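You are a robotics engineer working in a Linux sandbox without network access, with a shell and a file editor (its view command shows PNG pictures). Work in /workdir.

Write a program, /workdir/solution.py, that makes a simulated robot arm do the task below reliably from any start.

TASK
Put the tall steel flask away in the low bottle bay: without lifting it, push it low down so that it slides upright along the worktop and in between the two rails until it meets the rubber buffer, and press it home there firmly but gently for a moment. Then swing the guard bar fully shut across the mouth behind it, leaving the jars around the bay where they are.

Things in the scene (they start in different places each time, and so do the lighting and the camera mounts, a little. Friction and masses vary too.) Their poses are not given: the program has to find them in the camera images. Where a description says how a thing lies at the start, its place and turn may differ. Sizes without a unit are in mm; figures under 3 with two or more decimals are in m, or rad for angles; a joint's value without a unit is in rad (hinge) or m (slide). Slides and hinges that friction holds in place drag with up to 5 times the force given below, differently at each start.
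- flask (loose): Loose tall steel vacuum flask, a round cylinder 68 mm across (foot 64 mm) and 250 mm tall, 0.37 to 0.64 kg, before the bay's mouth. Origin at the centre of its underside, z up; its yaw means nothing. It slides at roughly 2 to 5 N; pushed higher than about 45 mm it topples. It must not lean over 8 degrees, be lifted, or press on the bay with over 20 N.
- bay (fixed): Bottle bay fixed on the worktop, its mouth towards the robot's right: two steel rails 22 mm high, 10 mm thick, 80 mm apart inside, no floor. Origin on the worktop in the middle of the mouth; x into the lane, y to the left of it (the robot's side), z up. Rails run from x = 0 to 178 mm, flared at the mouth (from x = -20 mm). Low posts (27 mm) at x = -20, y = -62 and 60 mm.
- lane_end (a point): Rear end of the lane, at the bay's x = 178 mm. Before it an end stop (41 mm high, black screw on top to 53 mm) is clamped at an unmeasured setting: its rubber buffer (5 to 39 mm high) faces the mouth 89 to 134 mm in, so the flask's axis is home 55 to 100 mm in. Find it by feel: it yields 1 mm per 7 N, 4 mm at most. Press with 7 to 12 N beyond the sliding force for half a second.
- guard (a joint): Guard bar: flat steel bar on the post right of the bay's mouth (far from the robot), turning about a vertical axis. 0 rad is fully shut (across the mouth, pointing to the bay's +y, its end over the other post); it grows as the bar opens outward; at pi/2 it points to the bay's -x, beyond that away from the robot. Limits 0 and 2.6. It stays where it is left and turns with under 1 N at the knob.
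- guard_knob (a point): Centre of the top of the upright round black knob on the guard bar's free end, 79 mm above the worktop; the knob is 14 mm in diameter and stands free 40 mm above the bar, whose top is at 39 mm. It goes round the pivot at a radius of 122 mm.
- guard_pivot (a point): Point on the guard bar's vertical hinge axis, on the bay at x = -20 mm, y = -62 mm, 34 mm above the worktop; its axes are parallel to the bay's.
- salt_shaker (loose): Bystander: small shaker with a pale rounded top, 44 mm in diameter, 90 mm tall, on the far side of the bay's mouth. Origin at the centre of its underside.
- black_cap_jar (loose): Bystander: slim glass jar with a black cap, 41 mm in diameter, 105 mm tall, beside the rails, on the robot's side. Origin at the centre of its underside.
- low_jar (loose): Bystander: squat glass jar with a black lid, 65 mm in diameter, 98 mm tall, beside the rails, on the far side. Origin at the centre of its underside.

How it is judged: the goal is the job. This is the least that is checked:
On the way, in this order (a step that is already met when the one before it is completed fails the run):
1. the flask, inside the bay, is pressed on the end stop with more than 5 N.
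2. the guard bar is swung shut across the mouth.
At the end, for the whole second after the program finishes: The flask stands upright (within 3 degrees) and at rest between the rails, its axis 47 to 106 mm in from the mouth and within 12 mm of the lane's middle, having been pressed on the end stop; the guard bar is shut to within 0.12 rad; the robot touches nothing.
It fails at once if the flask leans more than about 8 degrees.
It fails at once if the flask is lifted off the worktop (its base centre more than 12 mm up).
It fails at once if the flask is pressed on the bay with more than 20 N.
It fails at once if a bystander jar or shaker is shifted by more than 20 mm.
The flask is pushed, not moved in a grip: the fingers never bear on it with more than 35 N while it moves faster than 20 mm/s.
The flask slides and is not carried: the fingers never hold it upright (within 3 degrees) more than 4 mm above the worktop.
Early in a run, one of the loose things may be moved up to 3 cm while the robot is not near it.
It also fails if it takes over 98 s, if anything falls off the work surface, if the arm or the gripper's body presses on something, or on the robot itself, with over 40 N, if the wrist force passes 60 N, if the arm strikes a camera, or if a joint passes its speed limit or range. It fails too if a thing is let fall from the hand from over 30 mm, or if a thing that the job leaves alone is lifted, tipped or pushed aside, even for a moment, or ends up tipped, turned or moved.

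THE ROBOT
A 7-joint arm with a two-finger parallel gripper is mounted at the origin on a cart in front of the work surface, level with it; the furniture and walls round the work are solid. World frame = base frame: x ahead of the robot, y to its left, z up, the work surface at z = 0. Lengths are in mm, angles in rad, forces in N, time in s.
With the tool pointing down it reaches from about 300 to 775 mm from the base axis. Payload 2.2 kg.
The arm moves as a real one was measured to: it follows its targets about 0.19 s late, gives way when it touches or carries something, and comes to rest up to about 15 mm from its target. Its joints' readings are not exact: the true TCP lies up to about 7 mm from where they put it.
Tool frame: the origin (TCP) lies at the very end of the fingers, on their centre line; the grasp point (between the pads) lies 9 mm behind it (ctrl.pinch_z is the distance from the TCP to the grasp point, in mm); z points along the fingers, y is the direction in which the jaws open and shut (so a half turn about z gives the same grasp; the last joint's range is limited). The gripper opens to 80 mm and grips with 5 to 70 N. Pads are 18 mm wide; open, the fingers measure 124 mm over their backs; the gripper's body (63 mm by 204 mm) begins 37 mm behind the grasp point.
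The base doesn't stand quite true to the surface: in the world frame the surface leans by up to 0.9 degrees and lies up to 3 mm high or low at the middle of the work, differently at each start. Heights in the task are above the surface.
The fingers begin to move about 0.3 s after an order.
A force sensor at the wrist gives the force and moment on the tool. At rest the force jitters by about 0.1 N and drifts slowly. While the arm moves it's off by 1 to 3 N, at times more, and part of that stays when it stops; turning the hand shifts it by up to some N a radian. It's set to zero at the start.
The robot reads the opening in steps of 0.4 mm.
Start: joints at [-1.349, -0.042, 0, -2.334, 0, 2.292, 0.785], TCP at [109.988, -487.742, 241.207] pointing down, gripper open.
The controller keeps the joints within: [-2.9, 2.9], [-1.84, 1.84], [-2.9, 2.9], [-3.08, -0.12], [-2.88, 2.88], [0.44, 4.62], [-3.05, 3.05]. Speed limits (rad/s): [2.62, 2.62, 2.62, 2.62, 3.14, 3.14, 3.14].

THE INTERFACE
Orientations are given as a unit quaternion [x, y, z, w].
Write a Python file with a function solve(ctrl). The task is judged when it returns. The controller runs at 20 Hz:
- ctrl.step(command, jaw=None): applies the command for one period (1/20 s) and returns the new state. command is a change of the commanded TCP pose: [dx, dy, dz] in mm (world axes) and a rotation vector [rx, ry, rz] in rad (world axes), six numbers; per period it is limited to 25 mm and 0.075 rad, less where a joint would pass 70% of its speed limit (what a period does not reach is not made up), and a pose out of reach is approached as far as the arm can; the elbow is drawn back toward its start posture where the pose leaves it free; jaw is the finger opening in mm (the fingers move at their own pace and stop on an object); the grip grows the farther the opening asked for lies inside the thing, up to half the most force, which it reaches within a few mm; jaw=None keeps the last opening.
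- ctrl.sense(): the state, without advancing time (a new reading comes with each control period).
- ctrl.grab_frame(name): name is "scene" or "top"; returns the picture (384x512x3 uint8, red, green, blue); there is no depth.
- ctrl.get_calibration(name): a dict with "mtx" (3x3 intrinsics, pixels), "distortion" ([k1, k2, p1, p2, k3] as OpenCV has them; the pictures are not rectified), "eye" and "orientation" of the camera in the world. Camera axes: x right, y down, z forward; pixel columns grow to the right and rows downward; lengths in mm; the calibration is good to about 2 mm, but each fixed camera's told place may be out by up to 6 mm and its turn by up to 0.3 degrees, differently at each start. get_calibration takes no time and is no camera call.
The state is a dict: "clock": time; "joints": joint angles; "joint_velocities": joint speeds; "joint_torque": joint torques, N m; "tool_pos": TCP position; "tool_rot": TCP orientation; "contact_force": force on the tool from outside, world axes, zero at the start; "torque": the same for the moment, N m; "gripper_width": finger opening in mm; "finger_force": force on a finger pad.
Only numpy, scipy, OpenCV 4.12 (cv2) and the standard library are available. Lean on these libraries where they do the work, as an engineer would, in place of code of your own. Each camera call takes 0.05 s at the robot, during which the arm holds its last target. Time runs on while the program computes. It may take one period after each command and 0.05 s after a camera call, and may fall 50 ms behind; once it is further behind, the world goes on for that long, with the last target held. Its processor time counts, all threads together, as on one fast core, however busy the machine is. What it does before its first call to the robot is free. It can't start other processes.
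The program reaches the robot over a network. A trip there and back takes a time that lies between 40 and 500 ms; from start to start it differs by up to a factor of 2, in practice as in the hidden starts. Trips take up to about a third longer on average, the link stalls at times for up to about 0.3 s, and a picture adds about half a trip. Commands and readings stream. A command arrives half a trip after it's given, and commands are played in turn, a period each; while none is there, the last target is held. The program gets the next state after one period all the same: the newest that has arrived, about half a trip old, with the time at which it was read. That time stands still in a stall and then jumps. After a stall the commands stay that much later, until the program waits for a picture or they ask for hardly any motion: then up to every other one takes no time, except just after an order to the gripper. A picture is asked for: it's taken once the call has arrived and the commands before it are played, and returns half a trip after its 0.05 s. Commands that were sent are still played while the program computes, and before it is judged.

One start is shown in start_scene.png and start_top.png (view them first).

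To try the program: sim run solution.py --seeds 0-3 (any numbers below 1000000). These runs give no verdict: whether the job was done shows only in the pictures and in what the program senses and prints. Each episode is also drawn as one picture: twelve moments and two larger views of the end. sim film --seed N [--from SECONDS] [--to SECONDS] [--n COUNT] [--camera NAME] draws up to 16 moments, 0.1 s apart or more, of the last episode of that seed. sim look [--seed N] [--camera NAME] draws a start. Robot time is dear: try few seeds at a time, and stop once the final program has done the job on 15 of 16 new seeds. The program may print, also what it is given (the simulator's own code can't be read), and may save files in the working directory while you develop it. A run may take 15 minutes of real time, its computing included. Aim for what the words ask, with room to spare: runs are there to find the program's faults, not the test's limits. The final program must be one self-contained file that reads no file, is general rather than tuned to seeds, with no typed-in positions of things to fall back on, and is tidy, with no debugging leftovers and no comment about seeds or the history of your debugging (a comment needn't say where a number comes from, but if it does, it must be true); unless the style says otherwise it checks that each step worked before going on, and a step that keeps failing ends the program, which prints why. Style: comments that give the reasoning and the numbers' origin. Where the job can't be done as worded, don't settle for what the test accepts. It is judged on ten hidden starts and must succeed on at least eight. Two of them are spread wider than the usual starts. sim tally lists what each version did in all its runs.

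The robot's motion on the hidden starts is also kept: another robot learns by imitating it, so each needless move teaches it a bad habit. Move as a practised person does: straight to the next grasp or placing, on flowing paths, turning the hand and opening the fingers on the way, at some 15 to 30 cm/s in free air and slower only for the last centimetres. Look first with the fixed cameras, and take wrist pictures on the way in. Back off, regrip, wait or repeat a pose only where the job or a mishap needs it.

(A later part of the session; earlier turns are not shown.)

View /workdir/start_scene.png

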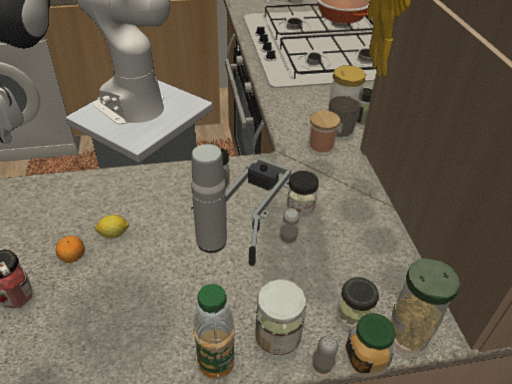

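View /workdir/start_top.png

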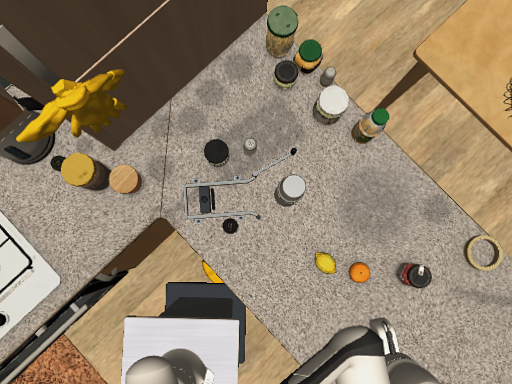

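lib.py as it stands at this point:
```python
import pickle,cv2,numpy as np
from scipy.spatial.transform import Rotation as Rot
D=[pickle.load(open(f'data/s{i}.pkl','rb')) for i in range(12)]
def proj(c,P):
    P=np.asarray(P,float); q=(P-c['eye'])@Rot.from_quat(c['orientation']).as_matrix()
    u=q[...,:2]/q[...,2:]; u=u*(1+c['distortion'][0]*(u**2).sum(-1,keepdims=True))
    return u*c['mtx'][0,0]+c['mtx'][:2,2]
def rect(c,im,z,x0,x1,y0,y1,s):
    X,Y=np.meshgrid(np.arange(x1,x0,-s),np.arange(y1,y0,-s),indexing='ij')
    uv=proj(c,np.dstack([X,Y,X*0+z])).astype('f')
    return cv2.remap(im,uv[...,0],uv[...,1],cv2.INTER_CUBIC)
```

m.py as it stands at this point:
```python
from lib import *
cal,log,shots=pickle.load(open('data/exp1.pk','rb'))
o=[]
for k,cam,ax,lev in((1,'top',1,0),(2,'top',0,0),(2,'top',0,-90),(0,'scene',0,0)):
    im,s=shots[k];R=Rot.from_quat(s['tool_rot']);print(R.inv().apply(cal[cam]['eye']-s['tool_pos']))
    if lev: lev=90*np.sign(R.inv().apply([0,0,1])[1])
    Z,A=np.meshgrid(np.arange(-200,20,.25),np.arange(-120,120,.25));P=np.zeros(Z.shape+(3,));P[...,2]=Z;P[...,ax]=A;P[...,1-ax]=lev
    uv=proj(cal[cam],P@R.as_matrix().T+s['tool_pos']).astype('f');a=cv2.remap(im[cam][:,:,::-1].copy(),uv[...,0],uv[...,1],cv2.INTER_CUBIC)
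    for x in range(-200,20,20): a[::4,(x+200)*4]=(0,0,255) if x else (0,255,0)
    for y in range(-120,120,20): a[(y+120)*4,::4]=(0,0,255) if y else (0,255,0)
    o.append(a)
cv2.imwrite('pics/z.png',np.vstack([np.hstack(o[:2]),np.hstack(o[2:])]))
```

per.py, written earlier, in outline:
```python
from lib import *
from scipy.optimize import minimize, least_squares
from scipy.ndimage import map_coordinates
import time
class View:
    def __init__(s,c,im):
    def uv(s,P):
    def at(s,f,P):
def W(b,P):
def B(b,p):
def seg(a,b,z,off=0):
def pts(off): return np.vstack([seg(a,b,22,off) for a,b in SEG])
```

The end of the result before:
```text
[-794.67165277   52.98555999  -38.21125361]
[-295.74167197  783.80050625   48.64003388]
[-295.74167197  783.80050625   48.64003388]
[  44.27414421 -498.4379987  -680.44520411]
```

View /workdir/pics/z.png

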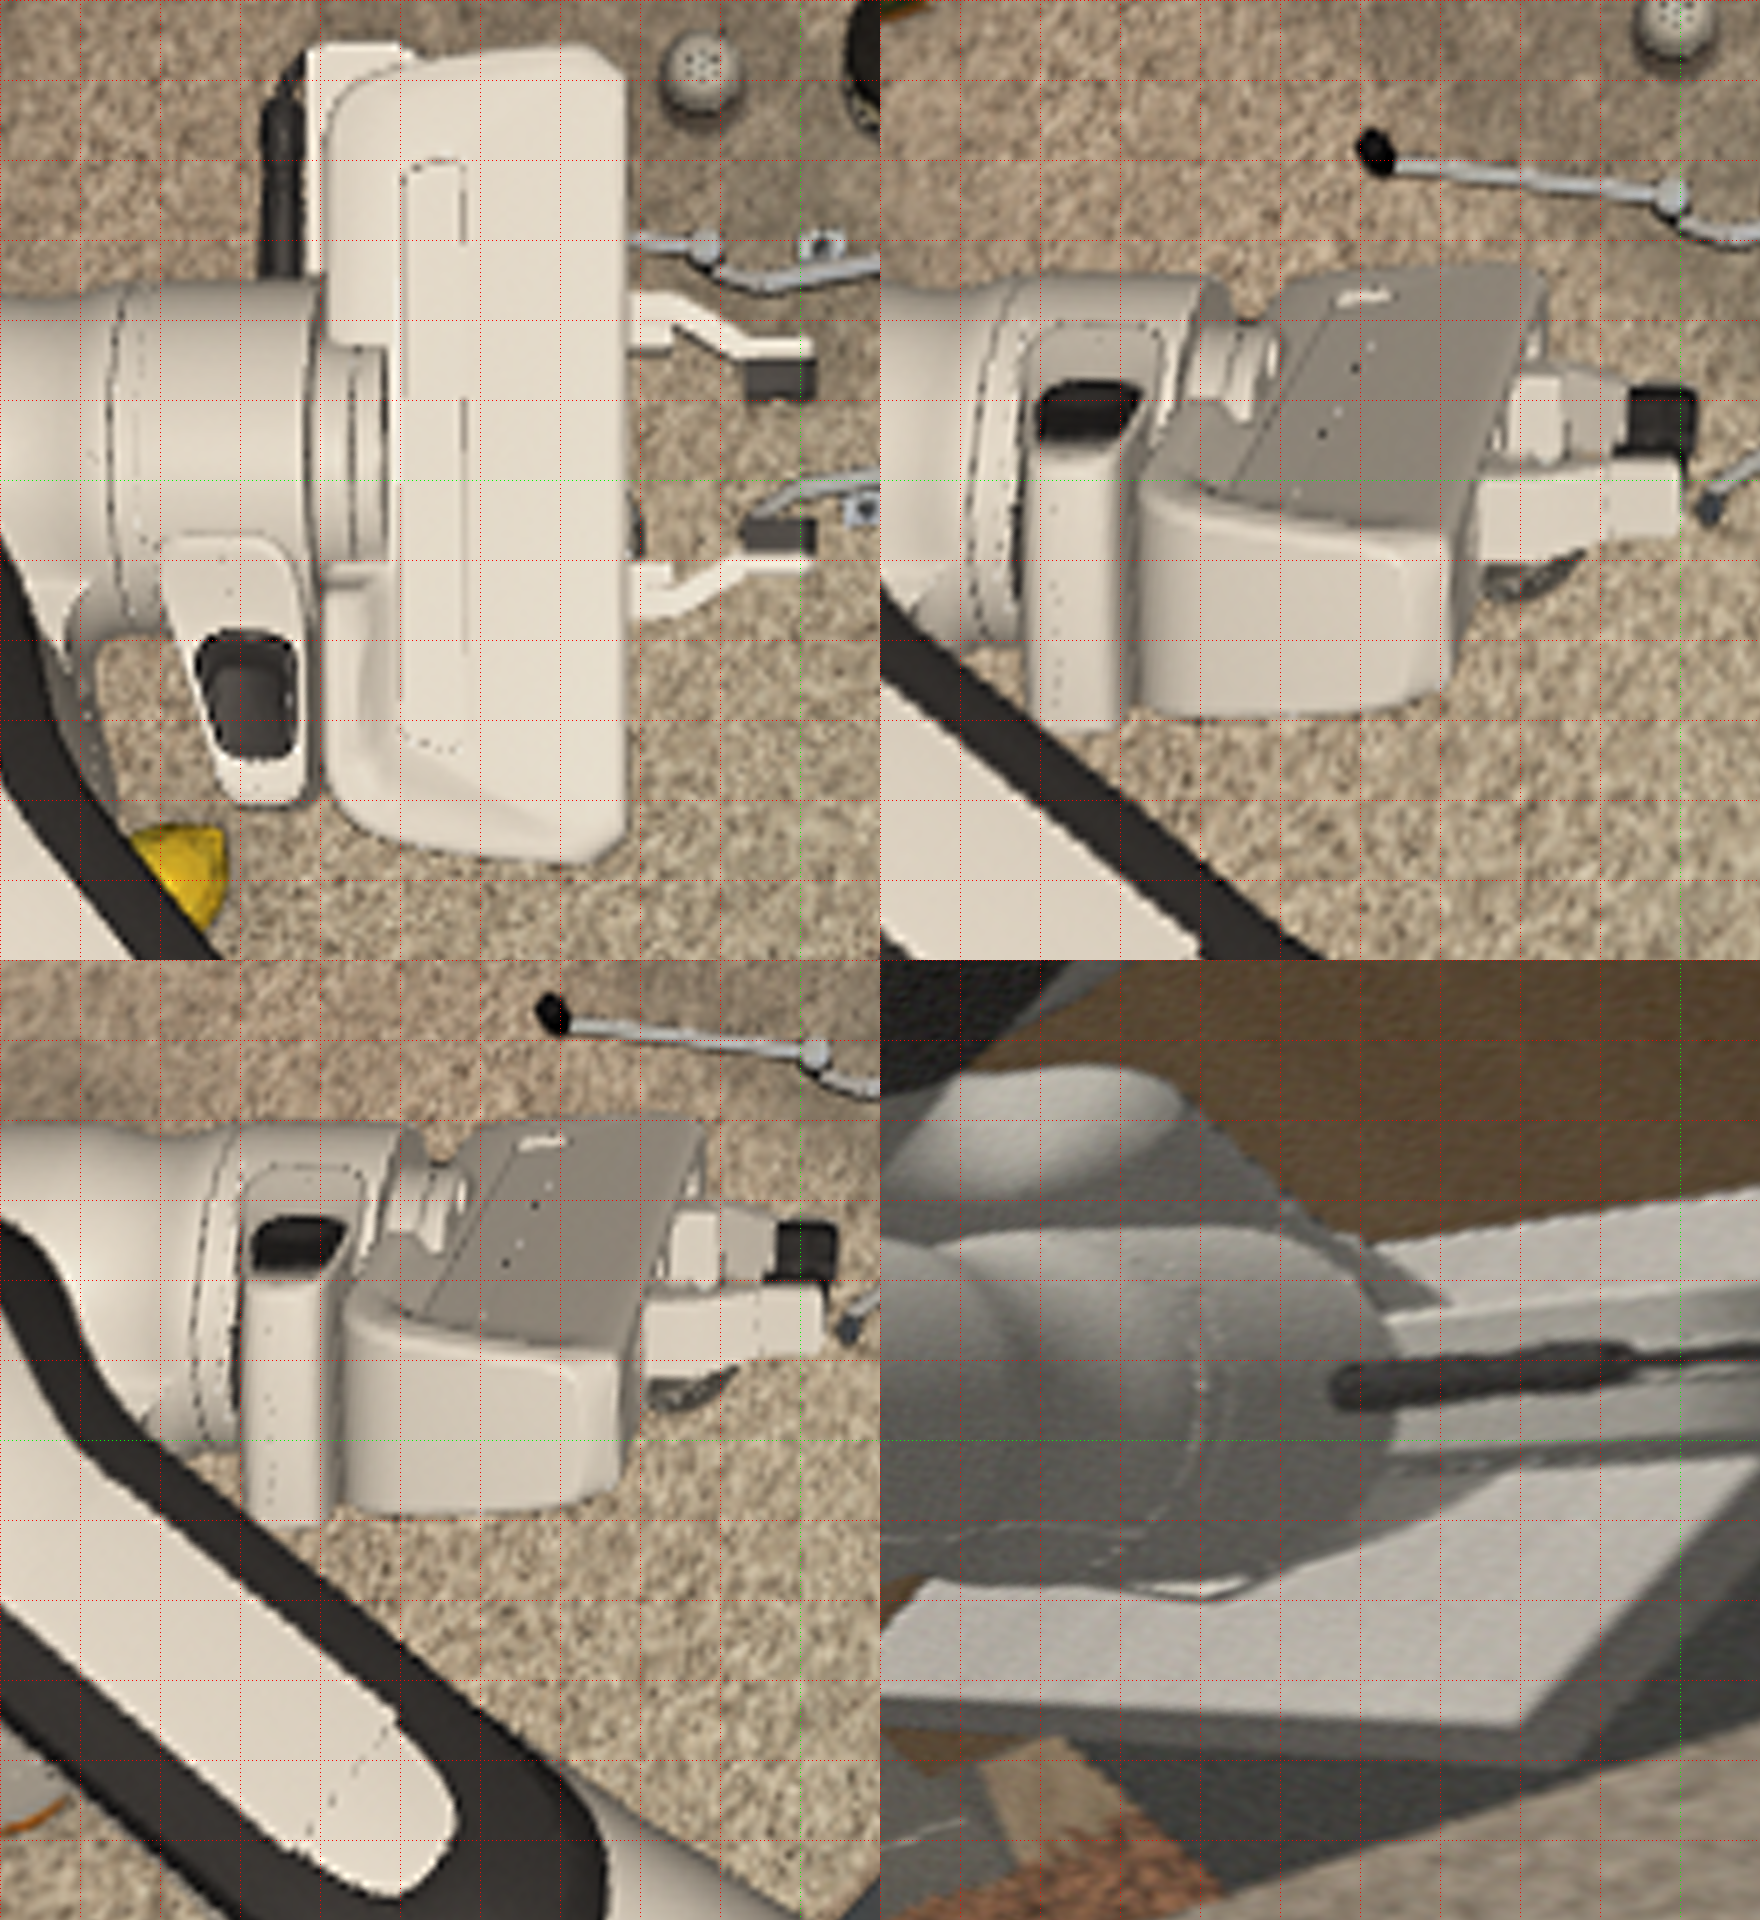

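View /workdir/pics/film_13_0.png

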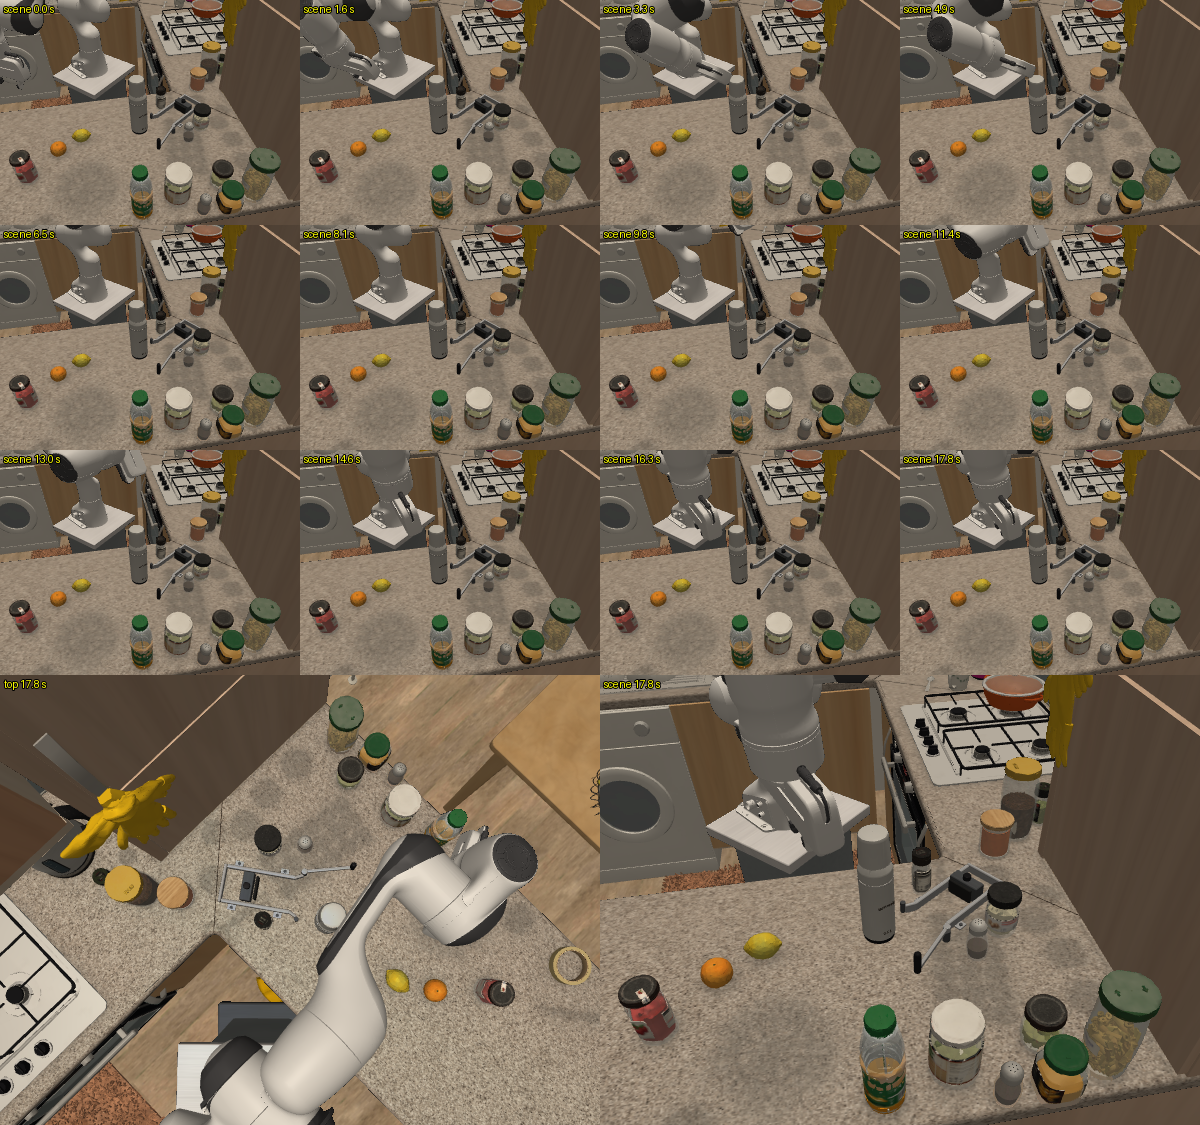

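```bash
cd /workdir; cat > m.py <<'E'
from lib import *
cal,log,shots=pickle.load(open('data/exp1.pk','rb'))
o=[]
for k,cam in((0,'scene'),(3,'scene'),(2,'scene'),(1,'top'),(3,'top'),(0,'top')):
    im,s=shots[k];R=Rot.from_quat(s['tool_rot']);T=lambda P:R.apply(P)+s['tool_pos']
    c=proj(cal[cam],T([30,-30,-100]));f=4
    M=np.array([[f,0,320-f*c[0]],[0,f,320-f*c[1]]]);a=cv2.warpAffine(im[cam][:,:,::-1].copy(),M,(640,640),flags=cv2.INTER_CUBIC)
    px=lambda P:tuple(int(v) for v in M@np.r_[proj(cal[cam],T(P)),1])
    for z,col in((-100,(0,255,0)),(-125,(0,0,255))):
        for r in range(0,161,20): cv2.circle(a,px([r*.707,-r*.707,z]),2,col,-1)
    for P in([0,0,0],[18,-102,-46],[-18,-102,-46],[18,102,-46],[-18,102,-46]):cv2.circle(a,px(P),3,(255,0,0),-1)
    o.append(a)
cv2.imwrite('pics/z.png',np.vstack([np.hstack(o[:3]),np.hstack(o[3:])]))
E
python3 m.py; sim look --seed 0 --camera foo; sim film --seed 0 --camera wrist --n 2
```

View /workdir/pics/z.png

```text
refused: cameras: scene, top
refused: cameras: scene, top
```

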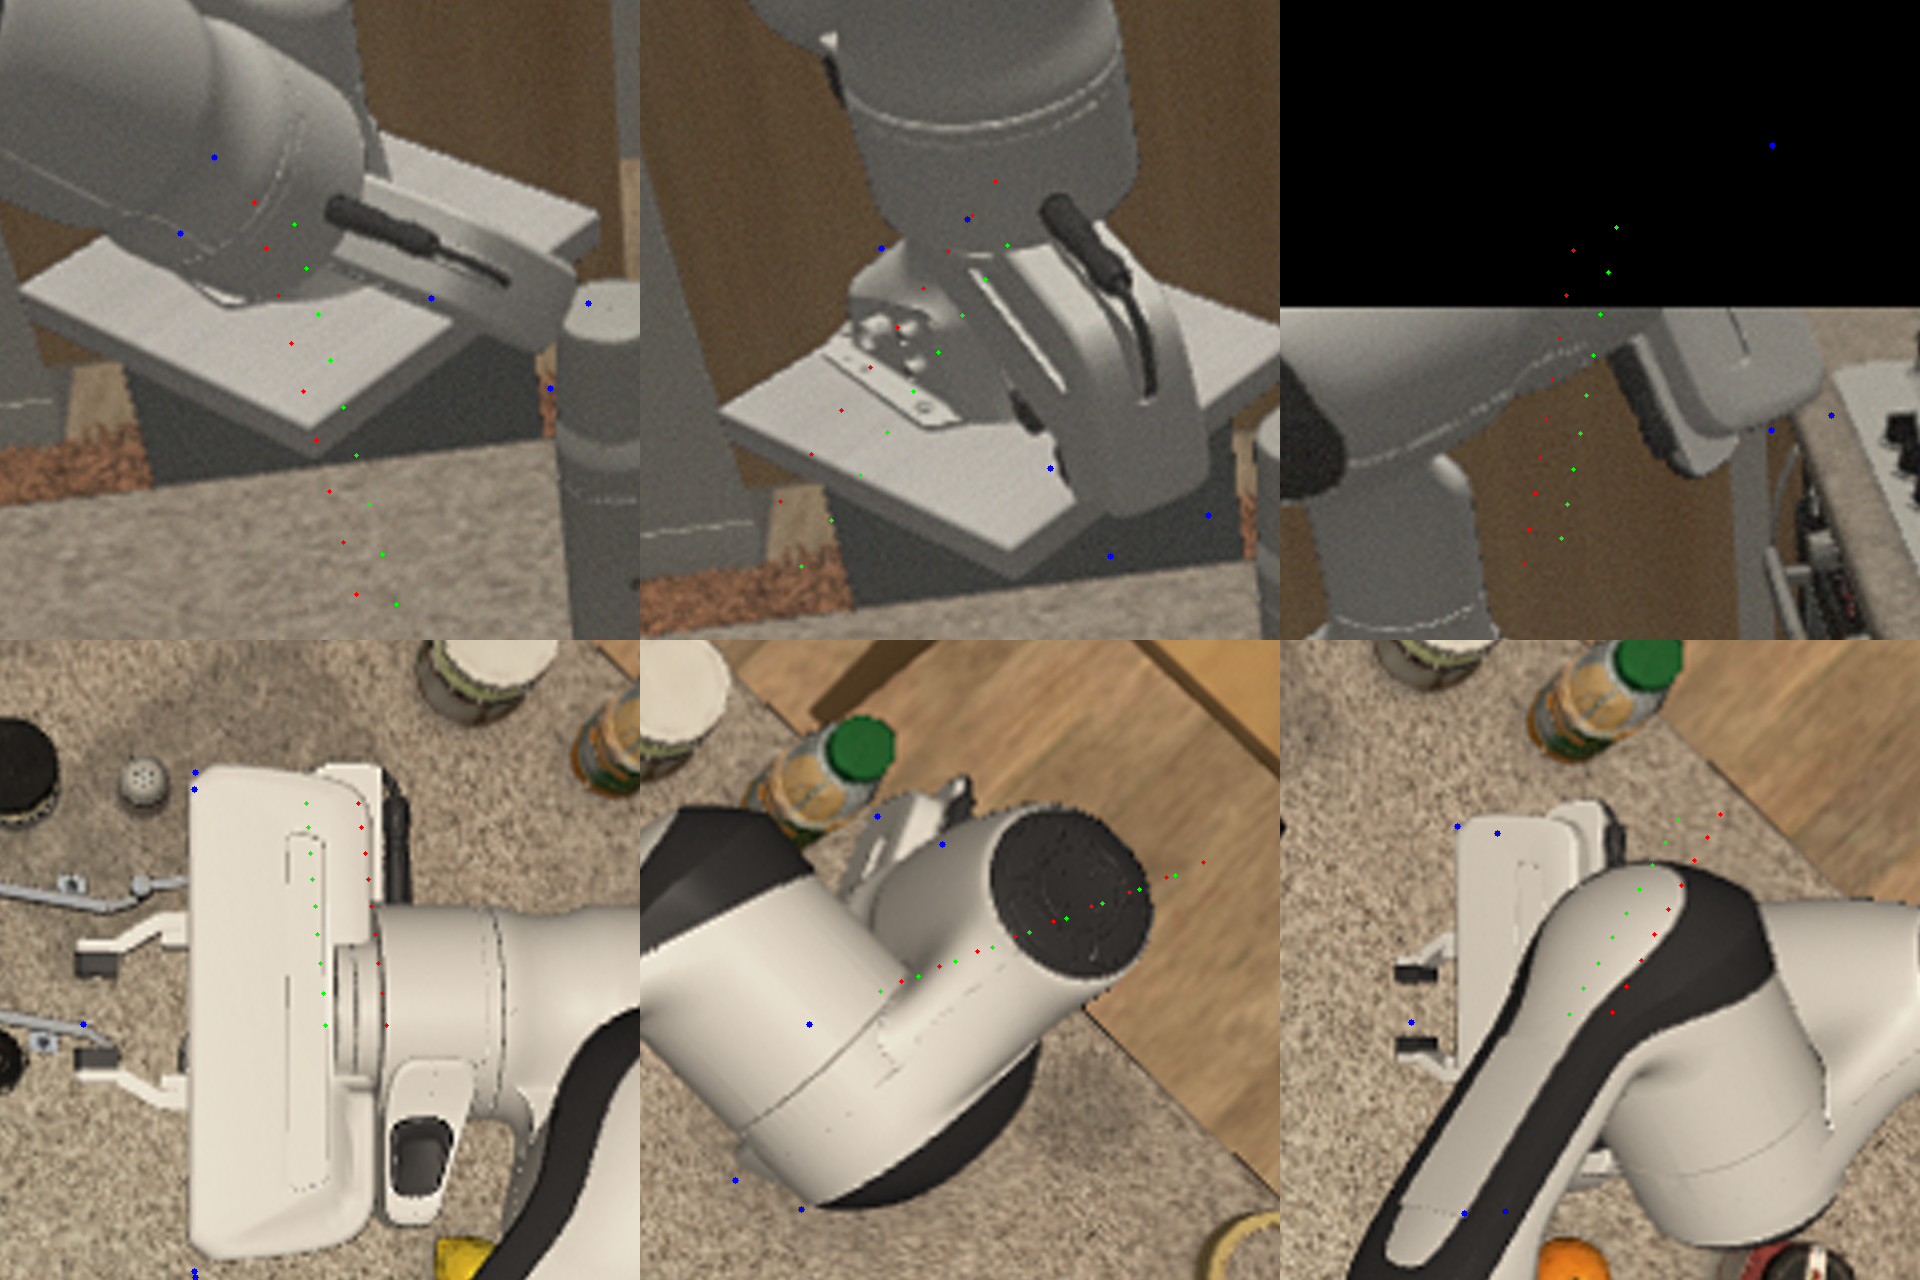

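```bash
cd /workdir; cat > geo.py <<'E'
import numpy as np, itertools
from scipy.spatial.transform import Rotation as Rot
from scipy.spatial import ConvexHull
from scipy.optimize import differential_evolution
def skin(V,step=5):
    V=np.array(V,float);out=[]
    for t in ConvexHull(V).simplices:
        a,b,c=V[t];n=int(max(np.linalg.norm(a-b),np.linalg.norm(a-c),np.linalg.norm(c-b))/step)+1
        out+=[(a*i+b*j+c*(n-i-j))/n for i in range(n+1) for j in range(n+1-i)]
    out=np.array(out);return out[np.unique(np.round(out/step),axis=0,return_index=True)[1]]
sym=lambda L:[(x*i,y*j,z) for x,y,z in L for i in(1,-1) for j in(1,-1)]
BV=sym([(19,95,-46),(21,103,-55),(26,95,-112),(32,20,-104),(20,85,-135)])
BODY=np.vstack([BV,skin(BV)])
A=np.linspace(0,6.28,30);BODY=np.vstack([BODY]+[np.c_[45*np.cos(A),45*np.sin(A),A*0+z] for z in range(-200,-115,10)])
def fingers(a): return np.array([(x*i,(a+y)*j,z) for x,y,z in[(9,0,0),(9,7,0),(9,14,0),(9,0,-18),(9,14,-9),(9,14,-18),(10,20,-25),(10,26,-32),(10.5,26,-39),(10.5,26,-46)] for i in(1,-1) for j in(1,-1)],float)
def cyl(P,x,y,r,h):
    d=np.hypot(P[:,0]-x,P[:,1]-y)-r;e=P[:,2]-h
    return (np.hypot(np.maximum(d,0),np.maximum(e,0))+np.minimum(np.maximum(d,e),0)).min()
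def wall(P,a,b,r,h):
    a=np.array(a,float);b=np.array(b,float);t=np.clip((P[:,:2]-a)@(b-a)/((b-a)@(b-a)),0,1)
    d=np.linalg.norm(P[:,:2]-a-t[:,None]*(b-a),axis=1)-r;e=P[:,2]-h
    return (np.hypot(np.maximum(d,0),np.maximum(e,0))+np.minimum(np.maximum(d,e),0)).min()
def pose(tilt,yaw,roll,a,h):
    # roll>0 raises the robot-side (+y) end; yaw is the heading of the cradle
    t=np.radians(tilt);R0=np.array([[-np.cos(t),0,np.sin(t)],[0,1,0],[-np.sin(t),0,-np.cos(t)]])
    R=Rot.from_euler('xz',[roll,yaw],degrees=True).as_matrix()@R0
    c=np.array([[-9,a,0],[-9,-a,0]])@R.T;m=c.mean(0);half=np.linalg.norm((c[0]-c[1])[:2])/2
    u=np.array([np.cos(np.radians(yaw)),np.sin(np.radians(yaw)),0])
    p=-m-u*np.sqrt(34**2-half**2)+[0,0,h]
    return R,p,np.degrees(np.arcsin(half/34))
def clear(q,fx,L,fy=0):
    R,p,beta=pose(*q);Bd=BODY@R.T+p+[fx,fy,0];P=np.vstack([Bd,fingers(q[3])@R.T+p+[fx,fy,0]])
    kn=(-20-122*np.sin(L['g']),-62+122*np.cos(L['g']))
    return dict(flask=cyl(Bd,fx,fy,34,250)+4,cap=cyl(P,*L['cap'],20.5,105),low=cyl(P,*L['low'],33,98),salt=cyl(P,*L['salt'],22,90),knob=cyl(P,*kn,7,79),bar=wall(P,(-20,-62),kn,8,41),
      rail=min(wall(P,(0,s*45),(178,s*45),5,22) for s in(1,-1)),post=cyl(P,-20,60,7,27),table=P[:,2].min()),beta
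if __name__=='__main__':
  for L in(dict(cap=(45,82),low=(62,-112),salt=(-10,-126),g=1.83),dict(cap=(51,86),low=(72,-117),salt=(-10,-137),g=1.93)):
    for fx in(101,78):
      for yb in((-30,0),(0,30)):
        def f(q):
            c,beta=clear([*q,30],fx,L);return -min(c.values())+max(0,abs(q[1])+10-beta)+max(0,q[3]*abs(np.sin(np.radians(q[2])))-7)*3
        r=differential_evolution(f,[(20,75),yb,(-40,40),(8,24)],seed=0,maxiter=40,popsize=12,polish=False)
        c,b=clear([*r.x,30],fx,L);print(fx,r.x.round(),round(b),{k:round(v) for k,v in c.items()})
E
time python3 geo.py
```

```text
101 [ 70.  -0. -14.  10.] 17 {'flask': 42, 'cap': -4, 'low': 10, 'salt': 5, 'knob': 58, 'bar': -3, 'rail': -4, 'post': -4, 'table': -4}
101 [64.  3. -6.  8.] 14 {'flask': 40, 'cap': -2, 'low': -2, 'salt': -1, 'knob': 46, 'bar': -2, 'rail': -2, 'post': -2, 'table': 12}
78 [49. -1. -8.  8.] 14 {'flask': 31, 'cap': 6, 'low': 20, 'salt': 6, 'knob': 63, 'bar': 7, 'rail': 11, 'post': 6, 'table': 14}
78 [ 46.   0. -10.   8.] 14 {'flask': 29, 'cap': 6, 'low': 17, 'salt': 6, 'knob': 72, 'bar': 13, 'rail': 11, 'post': 6, 'table': 13}
101 [63. -0. -6.  8.] 14 {'flask': 40, 'cap': -1, 'low': 15, 'salt': 15, 'knob': 66, 'bar': -1, 'rail': -1, 'post': 0, 'table': 12}
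101 [59.  4. -4.  9.] 14 {'flask': 37, 'cap': 4, 'low': 4, 'salt': 8, 'knob': 58, 'bar': 4, 'rail': 4, 'post': 5, 'table': 13}
78 [45. -0. -7.  8.] 14 {'flask': 28, 'cap': 11, 'low': 26, 'salt': 15, 'knob': 72, 'bar': 11, 'rail': 14, 'post': 11, 'table': 15}
78 [43.  2. -6.  8.] 14 {'flask': 27, 'cap': 12, 'low': 21, 'salt': 12, 'knob': 75, 'bar': 12, 'rail': 15, 'post': 12, 'table': 16}

real	0m13.532s
user	0m14.082s
sys	0m0.044s
```

```bash
cd /workdir; cat > geo2.py <<'E'
from geo import *
import sys
from multiprocessing import Pool
def pose2(tilt,yaw,spin,a,h):
    t=np.radians(tilt);R0=np.array([[-np.cos(t),0,np.sin(t)],[0,1,0],[-np.sin(t),0,-np.cos(t)]])
    return Rot.from_euler('z',yaw,degrees=True).as_matrix()@R0@Rot.from_euler('z',spin,degrees=True).as_matrix()
def clear2(q,side,fx,L,h=30):
    R=pose2(*q,h);F=fingers(q[3])@R.T;mine=F[np.sign(fingers(q[3]+.1)[:,1])==side];oth=F[np.sign(fingers(q[3]+.1)[:,1])!=side]
    c=mine[mine[:,0].argmax()];p=np.array([fx-34,0,h])-c
    Bd=BODY@R.T+p;P=np.vstack([Bd,F+p]);kn=(-20-122*np.sin(L['g']),-62+122*np.cos(L['g']))
    return dict(flask=cyl(Bd,fx,0,34,250)+4,oth=cyl(oth+p,fx,0,34,250)+(50 if q[3]<2 else 12),cap=cyl(P,*L['cap'],20.5,105),low=cyl(P,*L['low'],33,98),salt=cyl(P,*L['salt'],22,90),knob=cyl(P,*kn,7,79),bar=wall(P,(-20,-62),kn,8,41),
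      rail=min(wall(P,(0,s*45),(178,s*45),5,22) for s in(1,-1)),post=cyl(P,-20,60,7,27),table=P[:,2].min())
L=dict(cap=(48,84),low=(66,-114),salt=(-10,-130),g=1.85)
def job(k):
    side,yb,sb,ab=k
    r=differential_evolution(lambda q:-min(clear2(q,side,101,L).values()),[(0,80),yb,sb,ab],seed=0,maxiter=50,popsize=14,polish=False)
    return round(-r.fun,1),side,r.x.round(),{k:round(v) for k,v in clear2(r.x,side,101,L).items()}
if __name__=='__main__':
    for r in sorted(Pool(4).map(job,list(itertools.product((1,-1),((-100,0),(0,100)),((-90,0),(0,90)),((0,1),(1,40))))),key=lambda r:-r[0]):print(*r)
E
OMP_NUM_THREADS=1 python3 geo2.py
```

```text
13.1 -1 [31. 35.  1. 40.] {'flask': 13, 'oth': 94, 'cap': 13, 'low': 13, 'salt': 37, 'knob': 108, 'bar': 47, 'rail': 20, 'post': 13, 'table': 21}
12.7 -1 [30. 34. -0. 40.] {'flask': 13, 'oth': 93, 'cap': 13, 'low': 13, 'salt': 39, 'knob': 110, 'bar': 48, 'rail': 19, 'post': 13, 'table': 21}
10.4 1 [ 51.   8. -55.  40.] {'flask': 10, 'oth': 19, 'cap': 50, 'low': 10, 'salt': 33, 'knob': 80, 'bar': 26, 'rail': 10, 'post': 20, 'table': 11}
9.5 1 [ 47.  -0. -55.  40.] {'flask': 10, 'oth': 24, 'cap': 40, 'low': 9, 'salt': 47, 'knob': 97, 'bar': 39, 'rail': 9, 'post': 16, 'table': 14}
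5.6 -1 [ 37.  -5. -30.   5.] {'flask': 19, 'oth': 25, 'cap': 6, 'low': 6, 'salt': 37, 'knob': 116, 'bar': 47, 'rail': 6, 'post': 6, 'table': 9}
5.6 -1 [54. -0. 65. 40.] {'flask': 6, 'oth': 12, 'cap': 6, 'low': 70, 'salt': 71, 'knob': 93, 'bar': 16, 'rail': 6, 'post': 36, 'table': 6}
5.2 1 [ 42.  14. -48.   1.] {'flask': 5, 'oth': 40, 'cap': 51, 'low': 5, 'salt': 40, 'knob': 82, 'bar': 32, 'rail': 13, 'post': 5, 'table': 5}
4.8 -1 [ 28. -22. -52.   1.] {'flask': 5, 'oth': 59, 'cap': 5, 'low': 5, 'salt': 62, 'knob': 142, 'bar': 65, 'rail': 14, 'post': 5, 'table': 14}
4.3 -1 [ 39.  16. -45.   0.] {'flask': 4, 'oth': 61, 'cap': 49, 'low': 4, 'salt': 45, 'knob': 81, 'bar': 34, 'rail': 16, 'post': 5, 'table': 4}
3.9 1 [ 30. -27. -58.   1.] {'flask': 4, 'oth': 46, 'cap': 4, 'low': 4, 'salt': 64, 'knob': 142, 'bar': 66, 'rail': 12, 'post': 4, 'table': 19}
2.9 -1 [57.  6.  0.  1.] {'flask': 37, 'oth': 55, 'cap': 3, 'low': 3, 'salt': 15, 'knob': 59, 'bar': 3, 'rail': 10, 'post': 11, 'table': 15}
2.0 1 [ 21. -12.  27.  40.] {'flask': 3, 'oth': 95, 'cap': 2, 'low': 36, 'salt': 2, 'knob': 48, 'bar': 2, 'rail': 12, 'post': 68, 'table': 6}
1.0 -1 [42. -5. 57.  1.] {'flask': 1, 'oth': 41, 'cap': 1, 'low': 70, 'salt': 55, 'knob': 75, 'bar': 1, 'rail': 7, 'post': 44, 'table': 1}
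-0.1 1 [39. -9. 54.  1.] {'flask': 0, 'oth': 62, 'cap': 0, 'low': 69, 'salt': 56, 'knob': 66, 'bar': 0, 'rail': 12, 'post': 44, 'table': 0}
-0.4 1 [20.  0. 40. 38.] {'flask': 0, 'oth': 89, 'cap': 6, 'low': 36, 'salt': 0, 'knob': 49, 'bar': 0, 'rail': 7, 'post': 71, 'table': 3}
-2.7 1 [20. 53.  0.  0.] {'flask': -3, 'oth': 40, 'cap': 41, 'low': -3, 'salt': 51, 'knob': 130, 'bar': 56, 'rail': 18, 'post': 46, 'table': 24}
```

```bash
cd /workdir; cat > plan.py <<'E'
import numpy as np,time
from scipy.spatial import ConvexHull
from scipy.spatial.transform import Rotation
from scipy.optimize import least_squares
from scipy.interpolate import PchipInterpolator
FLASK_R=34.;PUSH_Z=30.;CRADLE=20.
def hull(c): return np.unique(ConvexHull(c).equations.round(5),axis=0).astype('f')
BODY_V=np.array([(x*i,y*j,z) for x,y,z in[(19,95,-46),(21,103,-55),(26,95,-112),(32,20,-104),(32,20,-135),(20,85,-135)] for i in(1,-1) for j in(1,-1)],float)
FING_V=np.array([(x*i,y,z) for x,y,z in[(9,0,0),(9,14,0),(10.5,26,-32),(10.5,26,-46),(10.5,0,-46)] for i in(1,-1)],float)
BODY=hull(BODY_V);FING=hull(FING_V)
def column(x,y,r,h,lo=10):
    a=np.linspace(0,2*np.pi,max(6,int(r*.7)),endpoint=False);z=np.arange(h,lo,-8.)
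    return np.array([(x+r*np.cos(t),y+r*np.sin(t),k) for t in a for k in z])
def line(a,b,z): 
    p=np.linspace(a,b,int(np.hypot(*np.subtract(a,b))/7)+2);return np.c_[p,np.full(len(p),z)]
def hand(flask,q):
    tilt,yaw,roll,a,s=q.T
    R=Rotation.from_euler('yx',np.c_[np.pi-tilt,roll]).as_matrix()
    y=a[:,None]+np.linspace(0,14,8);y=np.c_[-y,y]
    tips=np.einsum('nij,nkj->nki',R,np.dstack([y*0-9,y,y*0]))
    s=s+9*R[:,1,0]
    v=tips[...,1]+s[:,None]
    back=tips[...,0]+np.where(abs(v)<FLASK_R,np.sqrt(np.maximum(FLASK_R**2-v**2,0)),-1e3)
    k=back.argmax(1)
    z=PUSH_Z-(tips[:,0,2]+(tips[:,8,2]-tips[:,0,2])*.5*np.clip(1-q[:,4]/15,0,1))
    Y=Rotation.from_euler('z',yaw[:,None]).as_matrix()
    p=np.einsum('nij,nj->ni',Y,np.c_[-back.max(1),s,z]);p[:,:2]+=flask
    return p,Y@R
def gaps(p,R,a,flask,obs,fl):
    def loc(P): return ((P-p[:,None])@R).astype('f')
    dist=lambda L,H:(H[:,:3]@L.transpose(0,2,1)+H[:,3:]).max(1)
    L=loc(np.vstack(obs));d=dist(L,BODY);L[...,1]=abs(L[...,1])-a[:,None];d=np.minimum(d,dist(L,FING))
    g=np.minimum.reduceat(d,np.cumsum([0]+[len(o) for o in obs[:-1]]),axis=1)
    return np.c_[g,dist(loc(fl+np.c_[flask,0*a][:,None]),BODY).min(1),(R[:,2]@BODY_V.T).min(1)+p[:,2]]
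def plan(L,verbose=False):
    kn=(-20-122*np.sin(L['g']),-62+122*np.cos(L['g']))
    obs=[column(*L['cap'],20.5,105,40),column(*L['low'],33,98,40),column(*L['salt'],22,90,40),column(*kn,7,79,40),line((-20,-62),kn,41),
         np.vstack([line((0,40),(110,40),22),line((0,-40),(110,-40),22),line((0,50),(110,50),22),line((0,40),(-20,52),22),column(-20,60,6,27,20),column(-20,-62,8,41,20)])]
    fl=column(0,0,34,110,50);fl=fl[fl[:,0]<15]
    f0=np.array(L['fl'],float);home=L['home']
    t=np.linspace(0,1,9)[:,None];mid=np.array([-35.,0]);mouth=np.array([-0.,0])
    F1=(1-t)**2*f0+2*t*(1-t)*mid+t*t*mouth;D=(1-t)*(mid-f0)+t*(mouth-mid);head=np.arctan2(D[:,1],D[:,0])
    u=np.linspace(0,1,7)[1:,None];F2=np.c_[np.r_[u[:,0]*(home-15),home+3],np.zeros(7)];u=np.r_[u,[[1]]]
    F=np.vstack([F1,F2])
    def Q(x):
        k0=np.r_[x[0:3],CRADLE,0];k1=np.r_[x[3:6],CRADLE,0];k2=np.r_[x[6:10],x[9]+14+34*np.sin(x[7])]
        return np.vstack([k0+(k1-k0)*t,k1+(k2-k1)*u])
    x0=np.array([.6,-.35,0,.6,-.25,0,.6,.4,.1,35]);want=np.array([20,20,20,16,12,12,12,15])
    def res(x):
        q=Q(x);p,R=hand(F,q);g=gaps(p,R,q[:,3],F,obs,fl)
        return np.r_[(np.maximum(want-g,0)**2/10).ravel(),np.maximum(abs(q[:9,1]-head)-.35,0)*100,(x-x0)*[8,3,15,8,3,15,8,8,8,.1],(x[3:6]-x[:3])*8,(x[6:9]-x[3:6])*5]
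    r=least_squares(res,x0,bounds=([.3,-1.3,-.35,.3,-.4,-.35,.3,0,-.3,10],[1.1,.6,.35,1.1,.4,.35,1.1,.9,.5,39]),x_scale=[1]*9+[50],diff_step=None,max_nfev=25,ftol=1e-2,jac=lambda x:jac(res,x))
    q=Q(r.x);p,R=hand(F,q);g=gaps(p,R,q[:,3],F,obs,fl)
    if verbose: print(g.round())
    return np.r_[np.degrees(r.x[:9]),r.x[9]].round(),g.min(0).round(),r.nfev
def jac(f,x):
    f0=f(x);h=np.r_[[.005]*9,.25];return np.array([(f(x+np.eye(10)[i]*h[i])-f0)/h[i] for i in range(10)]).T
if __name__=='__main__':
    np.set_printoptions(suppress=True,linewidth=200)
    T=[((-100,50),(57,79),(81,-119),(-10,-126),1.84,55),((-122,22),(51,87),(64,-121),(-8,-150),1.86,88),((-114,42),(48,87),(81,-115),(-19,-132),1.91,66),((-107,19),(52,87),(84,-111),(-3,-140),2.04,84),((-115,5),(54,86),(63,-115),(-14,-130),2.02,64),((-127,53),(57,82),(78,-118),(4,-141),1.85,98),((-115,5),(45,82),(62,-112),(-14,-126),1.83,100),((-115,-20),(45,82),(62,-112),(-14,-126),1.83,78),((-115,30),(20,82),(72,-117),(-14,-136),1.9,90),((-115,30),(50,85),(50,-100),(-14,-136),1.9,90),((-115,30),(50,85),(70,-117),(-20,-108),1.9,90),((-75,60),(50,85),(70,-117),(-20,-138),1.9,90)]
    print('cap low salt knob bar rails flask table')
    for r in T:
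        t=time.time();print(*plan(dict(zip(('fl','cap','low','salt','g','home'),r))),r[-1],round(time.time()-t,2))
E
OMP_NUM_THREADS=1 python3 plan.py
```

```text
cap low salt knob bar rails flask table
[ 41. -24.   1.  28. -13.   5.  27.  25.   8.  39.] [41. 41. 20. 13.  7.  6.  7. 46.] 7 55 0.09
[ 42. -25.  -0.  26. -15.   8.  27.  30.  11.  39.] [15. 18. 32. 13.  6.  4.  6. 44.] 12 88 0.14
[ 38. -21.  -2.  30.  -4.   2.  30.  33.   9.  39.] [35. 31. 17. 12.  9.  7.  8. 46.] 14 66 0.14
[ 41. -16.   3.  27. -16.  13.  25.  26.   9.  39.] [15. 23. 28. 23.  5.  5.  6. 37.] 10 84 0.11
[ 39. -10.   1.  29.  -7.   5.  26.  25.  10.  38.] [32. 24. 17. 14.  8.  7.  7. 46.] 6 64 0.07
[ 42. -23.   4.  27. -22.  14.  27.  29.   5.  39.] [13. 23. 31. 16.  6.  4.  6. 34.] 15 98 0.15
[ 46. -25.  -8.  25. -19.  13.  36.  28.  -2.  38.] [ 7. 13. 19. 10.  4.  2.  4. 29.] 17 100 0.08
[ 30.  -7. -20.  27. -19.   4.  25.  27.  12.  39.] [14. 13. 15.  6.  7.  2.  6. 21.] 10 78 0.13
[ 43. -20.   1.  27. -10.   7.  32.  44.   6.  39.] [ 9.  9. 16. 13.  5.  3.  6. 43.] 17 90 0.19
[ 42. -16.   0.  26. -21.  16.  34.  19.  -7.  38.] [11. 12. 28. 15.  4.  2.  5. 31.] 8 90 0.08
[ 43. -23.   4.  26. -23.  15.  26.  22.  -9.  39.] [13. 35.  9. 17.  7.  2.  5. 33.] 15 90 0.16
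[ 42. -36.   2.  26. -16.  10.  27.  31.  10.  39.] [14. 16. 23. 20.  6.  5.  5. 41.] 10 90 0.1
```

```bash
cd /workdir; sed -i 's/PUSH_Z=30.;CRADLE=20./PUSH_Z=33.;CRADLE=17./; s/-head)-.35,0)/-head)-.3,0)/' plan.py; OMP_NUM_THREADS=1 python3 plan.py; python3 -c "
from plan import *
np.set_printoptions(suppress=True)
plan(dict(zip(('fl','cap','low','salt','g','home'),((-122,22),(51,87),(64,-121),(-8,-150),1.86,88))),True)"
sed 's/k2=np.r_.*/k2=np.r_[x[6:9],x[9],0]/; s/.6,.4,.1,35\])/.7,0,0,15])/; s/.3,0,-.3,10\]/.3,-.25,-.3,12]/; s/1.1,.9,.5,39/1.2,.2,.3,20/' plan.py > planC.py; OMP_NUM_THREADS=1 python3 planC.py
```

```text
cap low salt knob bar rails flask table
[ 35. -22.  -0.  29. -12.   5.  29.  27.   7.  37.] [41. 40. 20. 13. 10.  8.  9. 52.] 10 55 0.09
[ 35. -22.   0.  27. -17.   7.  29.  28.  13.  37.] [13. 15. 32. 13.  7.  5.  7. 46.] 8 88 0.08
[ 34. -18.   0.  30.  -8.   4.  28.  24.  11.  38.] [22. 29. 17. 13.  9.  8.  8. 49.] 14 66 0.09
[ 36. -15.   2.  28. -13.  10.  26.  27.  10.  34.] [15. 17. 26. 23.  7.  6.  7. 44.] 11 84 0.09
[ 33. -11.  -0.  31.  -4.   4.  29.  25.   8.  38.] [31. 26. 17. 14.  9.  8.  9. 51.] 16 64 0.11
[ 37. -19.   2.  28. -19.  12.  28.  30.   4.  33.] [12. 16. 27. 15.  7.  5.  7. 40.] 18 98 0.09
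[ 36. -21. -13.  27. -19.  14.  27.  31.  -2.  39.] [ 7. 11. 18. 10.  6.  4.  7. 31.] 11 100 0.08
[ 28.  -6. -20.  26. -11.  -4.  28.  27.  13.  39.] [15. 12. 14.  7. 10.  2.  6. 26.] 9 78 0.08
[ 36. -20.   1.  28. -10.   7.  31.  45.   4.  39.] [11.  9. 16. 13.  8.  2.  5. 48.] 18 90 0.11
[ 37. -22.   3.  27. -20.  17.  38.  19.  -9.  39.] [12. 15. 28. 15.  5.  2.  7. 30.] 7 90 0.08
[ 38. -19.   2.  25. -22.   9.  27.  24.  -2.  39.] [12. 28.  9. 18. 14.  2.  6. 47.] 12 90 0.1
[ 37. -39.   2.  27. -16.  11.  27.  31.   8.  39.] [14. 18. 25. 20.  7.  6.  7. 42.] 17 90 0.09
[[126. 193. 155.  59.  74.  85.  13.  54.]
 [110. 176. 138.  42.  59.  68.  13.  54.]
 [ 95. 161. 122.  27.  49.  52.  12.  53.]
 [ 85. 147. 108.  15.  41.  40.  11.  53.]
 [ 75. 134.  98.  13.  34.  31.  10.  52.]
 [ 64. 122.  84.  15.  28.  26.   9.  52.]
 [ 55. 111.  72.  17.  23.  22.   9.  51.]
 [ 46. 101.  62.  19.  19.  18.   8.  51.]
 [ 39.  93.  54.  21.  16.  15.   7.  50.]
 [ 39.  75.  40.  26.  11.   7.  10.  50.]
 [ 33.  54.  40.  43.   7.   5.  12.  50.]
 [ 31.  35.  46.  63.   7.   7.  12.  49.]
 [ 30.  26.  46.  80.   7.   7.  11.  48.]
 [ 29.  23.  41.  95.  20.   9.  10.  47.]
 [ 25.  23.  32. 109.  33.  10.   7.  46.]
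 [ 13.  15.  33. 123.  46.  19.   7.  46.]]
cap low salt knob bar rails flask table
[ 34. -20.  -0.  34. -15.  -1.  31.  -1. -14.  12.] [21. 38. 17. 16. 18.  9. 12. 34.] 8 55 0.09
[ 32. -24.  -3.  30.  -8.  -3.  53.   3. -10.  13.] [ 7. 10. 22. 12.  9.  0.  9. 21.] 14 88 0.13
[ 35. -16.  -1.  36. -13.  -3.  47.  -2.  -7.  13.] [13. 35. 13. 20. 10.  6. 13. 32.] 21 66 0.1
[33. -7. -1. 32. -6. -5. 50.  2. -6. 13.] [ 8. 19. 13. 21.  9.  6. 11. 31.] 18 84 0.08
[ 35. -10.  -0.  36.  -8.  -1.  43.  -3.  -9.  12.] [15. 24. 15. 18. 13.  7. 13. 34.] 19 64 0.11
[ 33. -11.  -1.  26. -16.  -5.  54.   3.   0.  12.] [ 5.  7. 11. 17.  4.  2.  7. 37.] 19 98 0.09
[ 30. -18.  -0.  25. -19.  -9.  55.  -0.   2.  13.] [-10.  -2.   2.  15.   2.  -1.   6.  34.] 9 100 0.07
[ 53.  -6. -14.  52. -17. -12.  46.  -3.   3.  12.] [ 0. 11.  4.  5.  1.  1. 19. 16.] 7 78 0.05
[ 33. -15.  -2.  28.  -5.  -9.  56.   8.   2.  12.] [-11.   2.  -0.  14.  -1.  -4.   8.  32.] 22 90 0.15
[ 33. -21.  -4.  28.  -2.   0.  61.  -4. -12.  13.] [-0.  3. 18. 10.  5. -5.  8. 12.] 8 90 0.08
[ 39. -18.   1.  45. -17.   5.  52.  -6. -12.  13.] [-6. 23.  0. 18.  7.  1. 15. 19.] 15 90 0.07
[ 34. -39.   1.  29. -14.   5.  54.   3. -10.  13.] [ 6. 10. 11. 20.  7. -1.  9. 21.] 18 90 0.08
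```

```bash
cd /workdir; cat > m.py <<'E'
from lib import *
from scipy.optimize import least_squares
c=D[0][0]
for n,t,s in(('lemon',(336,255),(127,227)),('orange',(370,264),(86,251)),('can top',(432,266),(18,268)),('green cap',(390,109),(231,291)),('white lid',(343,93),(300,295)),('black lid',(294,63),(378,286))):
    r=least_squares(lambda P:np.r_[proj(c['top'],P)-t,proj(c['scene'],P)-s],[500,-300,50]);print(n,r.x.round(),r.fun.round(1))
from per import *
for (c,im),b in zip(D,pickle.load(open('data/bays.pk','rb'))):
    v=View(c['top'],im['top']);X,Y=np.meshgrid(np.arange(200,500,2),np.arange(-560,-250,2),indexing='ij');m=v.at(v.blue,np.dstack([X,Y,X*0+30]));
    n,l,st,ce=cv2.connectedComponentsWithStats((m-np.median(m)<-1).astype('u1'))
    print([(B(b,[200+2*q[1],-560+2*q[0]]).round().tolist(),int(np.sqrt(a[4]*4/np.pi))) for a,q in zip(st[1:],ce[1:]) if a[4]>50],B(b,[680,-480]).round(),B(b,[725,-375]).round())
E
python3 m.py
```

```text
lemon [ 316. -391.   41.] [ 0.4  0.3  0.4 -0. ]
orange [ 291. -486.   36.] [0.6 0.5 0.6 0. ]
can top [ 295. -622.  121.] [0.1 0.1 0.1 0. ]
green cap [ 684. -498.  213.] [ 0.4  0.5  0.4 -0. ]
white lid [ 746. -398.  137.] [ 0.2  0.3  0.3 -0. ]
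black lid [ 838. -274.   95.] [ 0.9  1.7  1.2 -0.2]
[([-393.0, 176.0], 27), ([-296.0, 170.0], 27)] [-322. -205.] [-211. -231.]
[([-306.0, 220.0], 27), ([-215.0, 185.0], 27)] [-353. -171.] [-254. -228.]
[([-413.0, 177.0], 27), ([-317.0, 166.0], 27)] [-354. -204.] [-244. -234.]
[([-257.0, 191.0], 27), ([-163.0, 168.0], 27)] [-245. -199.] [-140. -244.]
[([-407.0, 190.0], 28), ([-311.0, 181.0], 27)] [-346. -201.] [-236. -229.]
[([-336.0, 239.0], 27), ([-239.0, 222.0], 23)] [-305. -150.] [-198. -189.]
[([-347.0, 197.0], 27), ([-251.0, 182.0], 28)] [-306. -191.] [-197. -226.]
[([-370.0, 199.0], 27), ([-274.0, 186.0], 27)] [-322. -187.] [-213. -221.]
[([-311.0, 190.0], 28), ([-216.0, 172.0], 28)] [-277. -199.] [-169. -238.]
[([-372.0, 239.0], 28), ([-279.0, 210.0], 27)] [-389. -146.] [-287. -197.]
[([-340.0, 211.0], 27), ([-243.0, 203.0], 22)] [-286. -175.] [-176. -206.]
[([-419.0, 124.0], 27), ([-323.0, 115.0], 27)] [-350. -268.] [-239. -296.]
```

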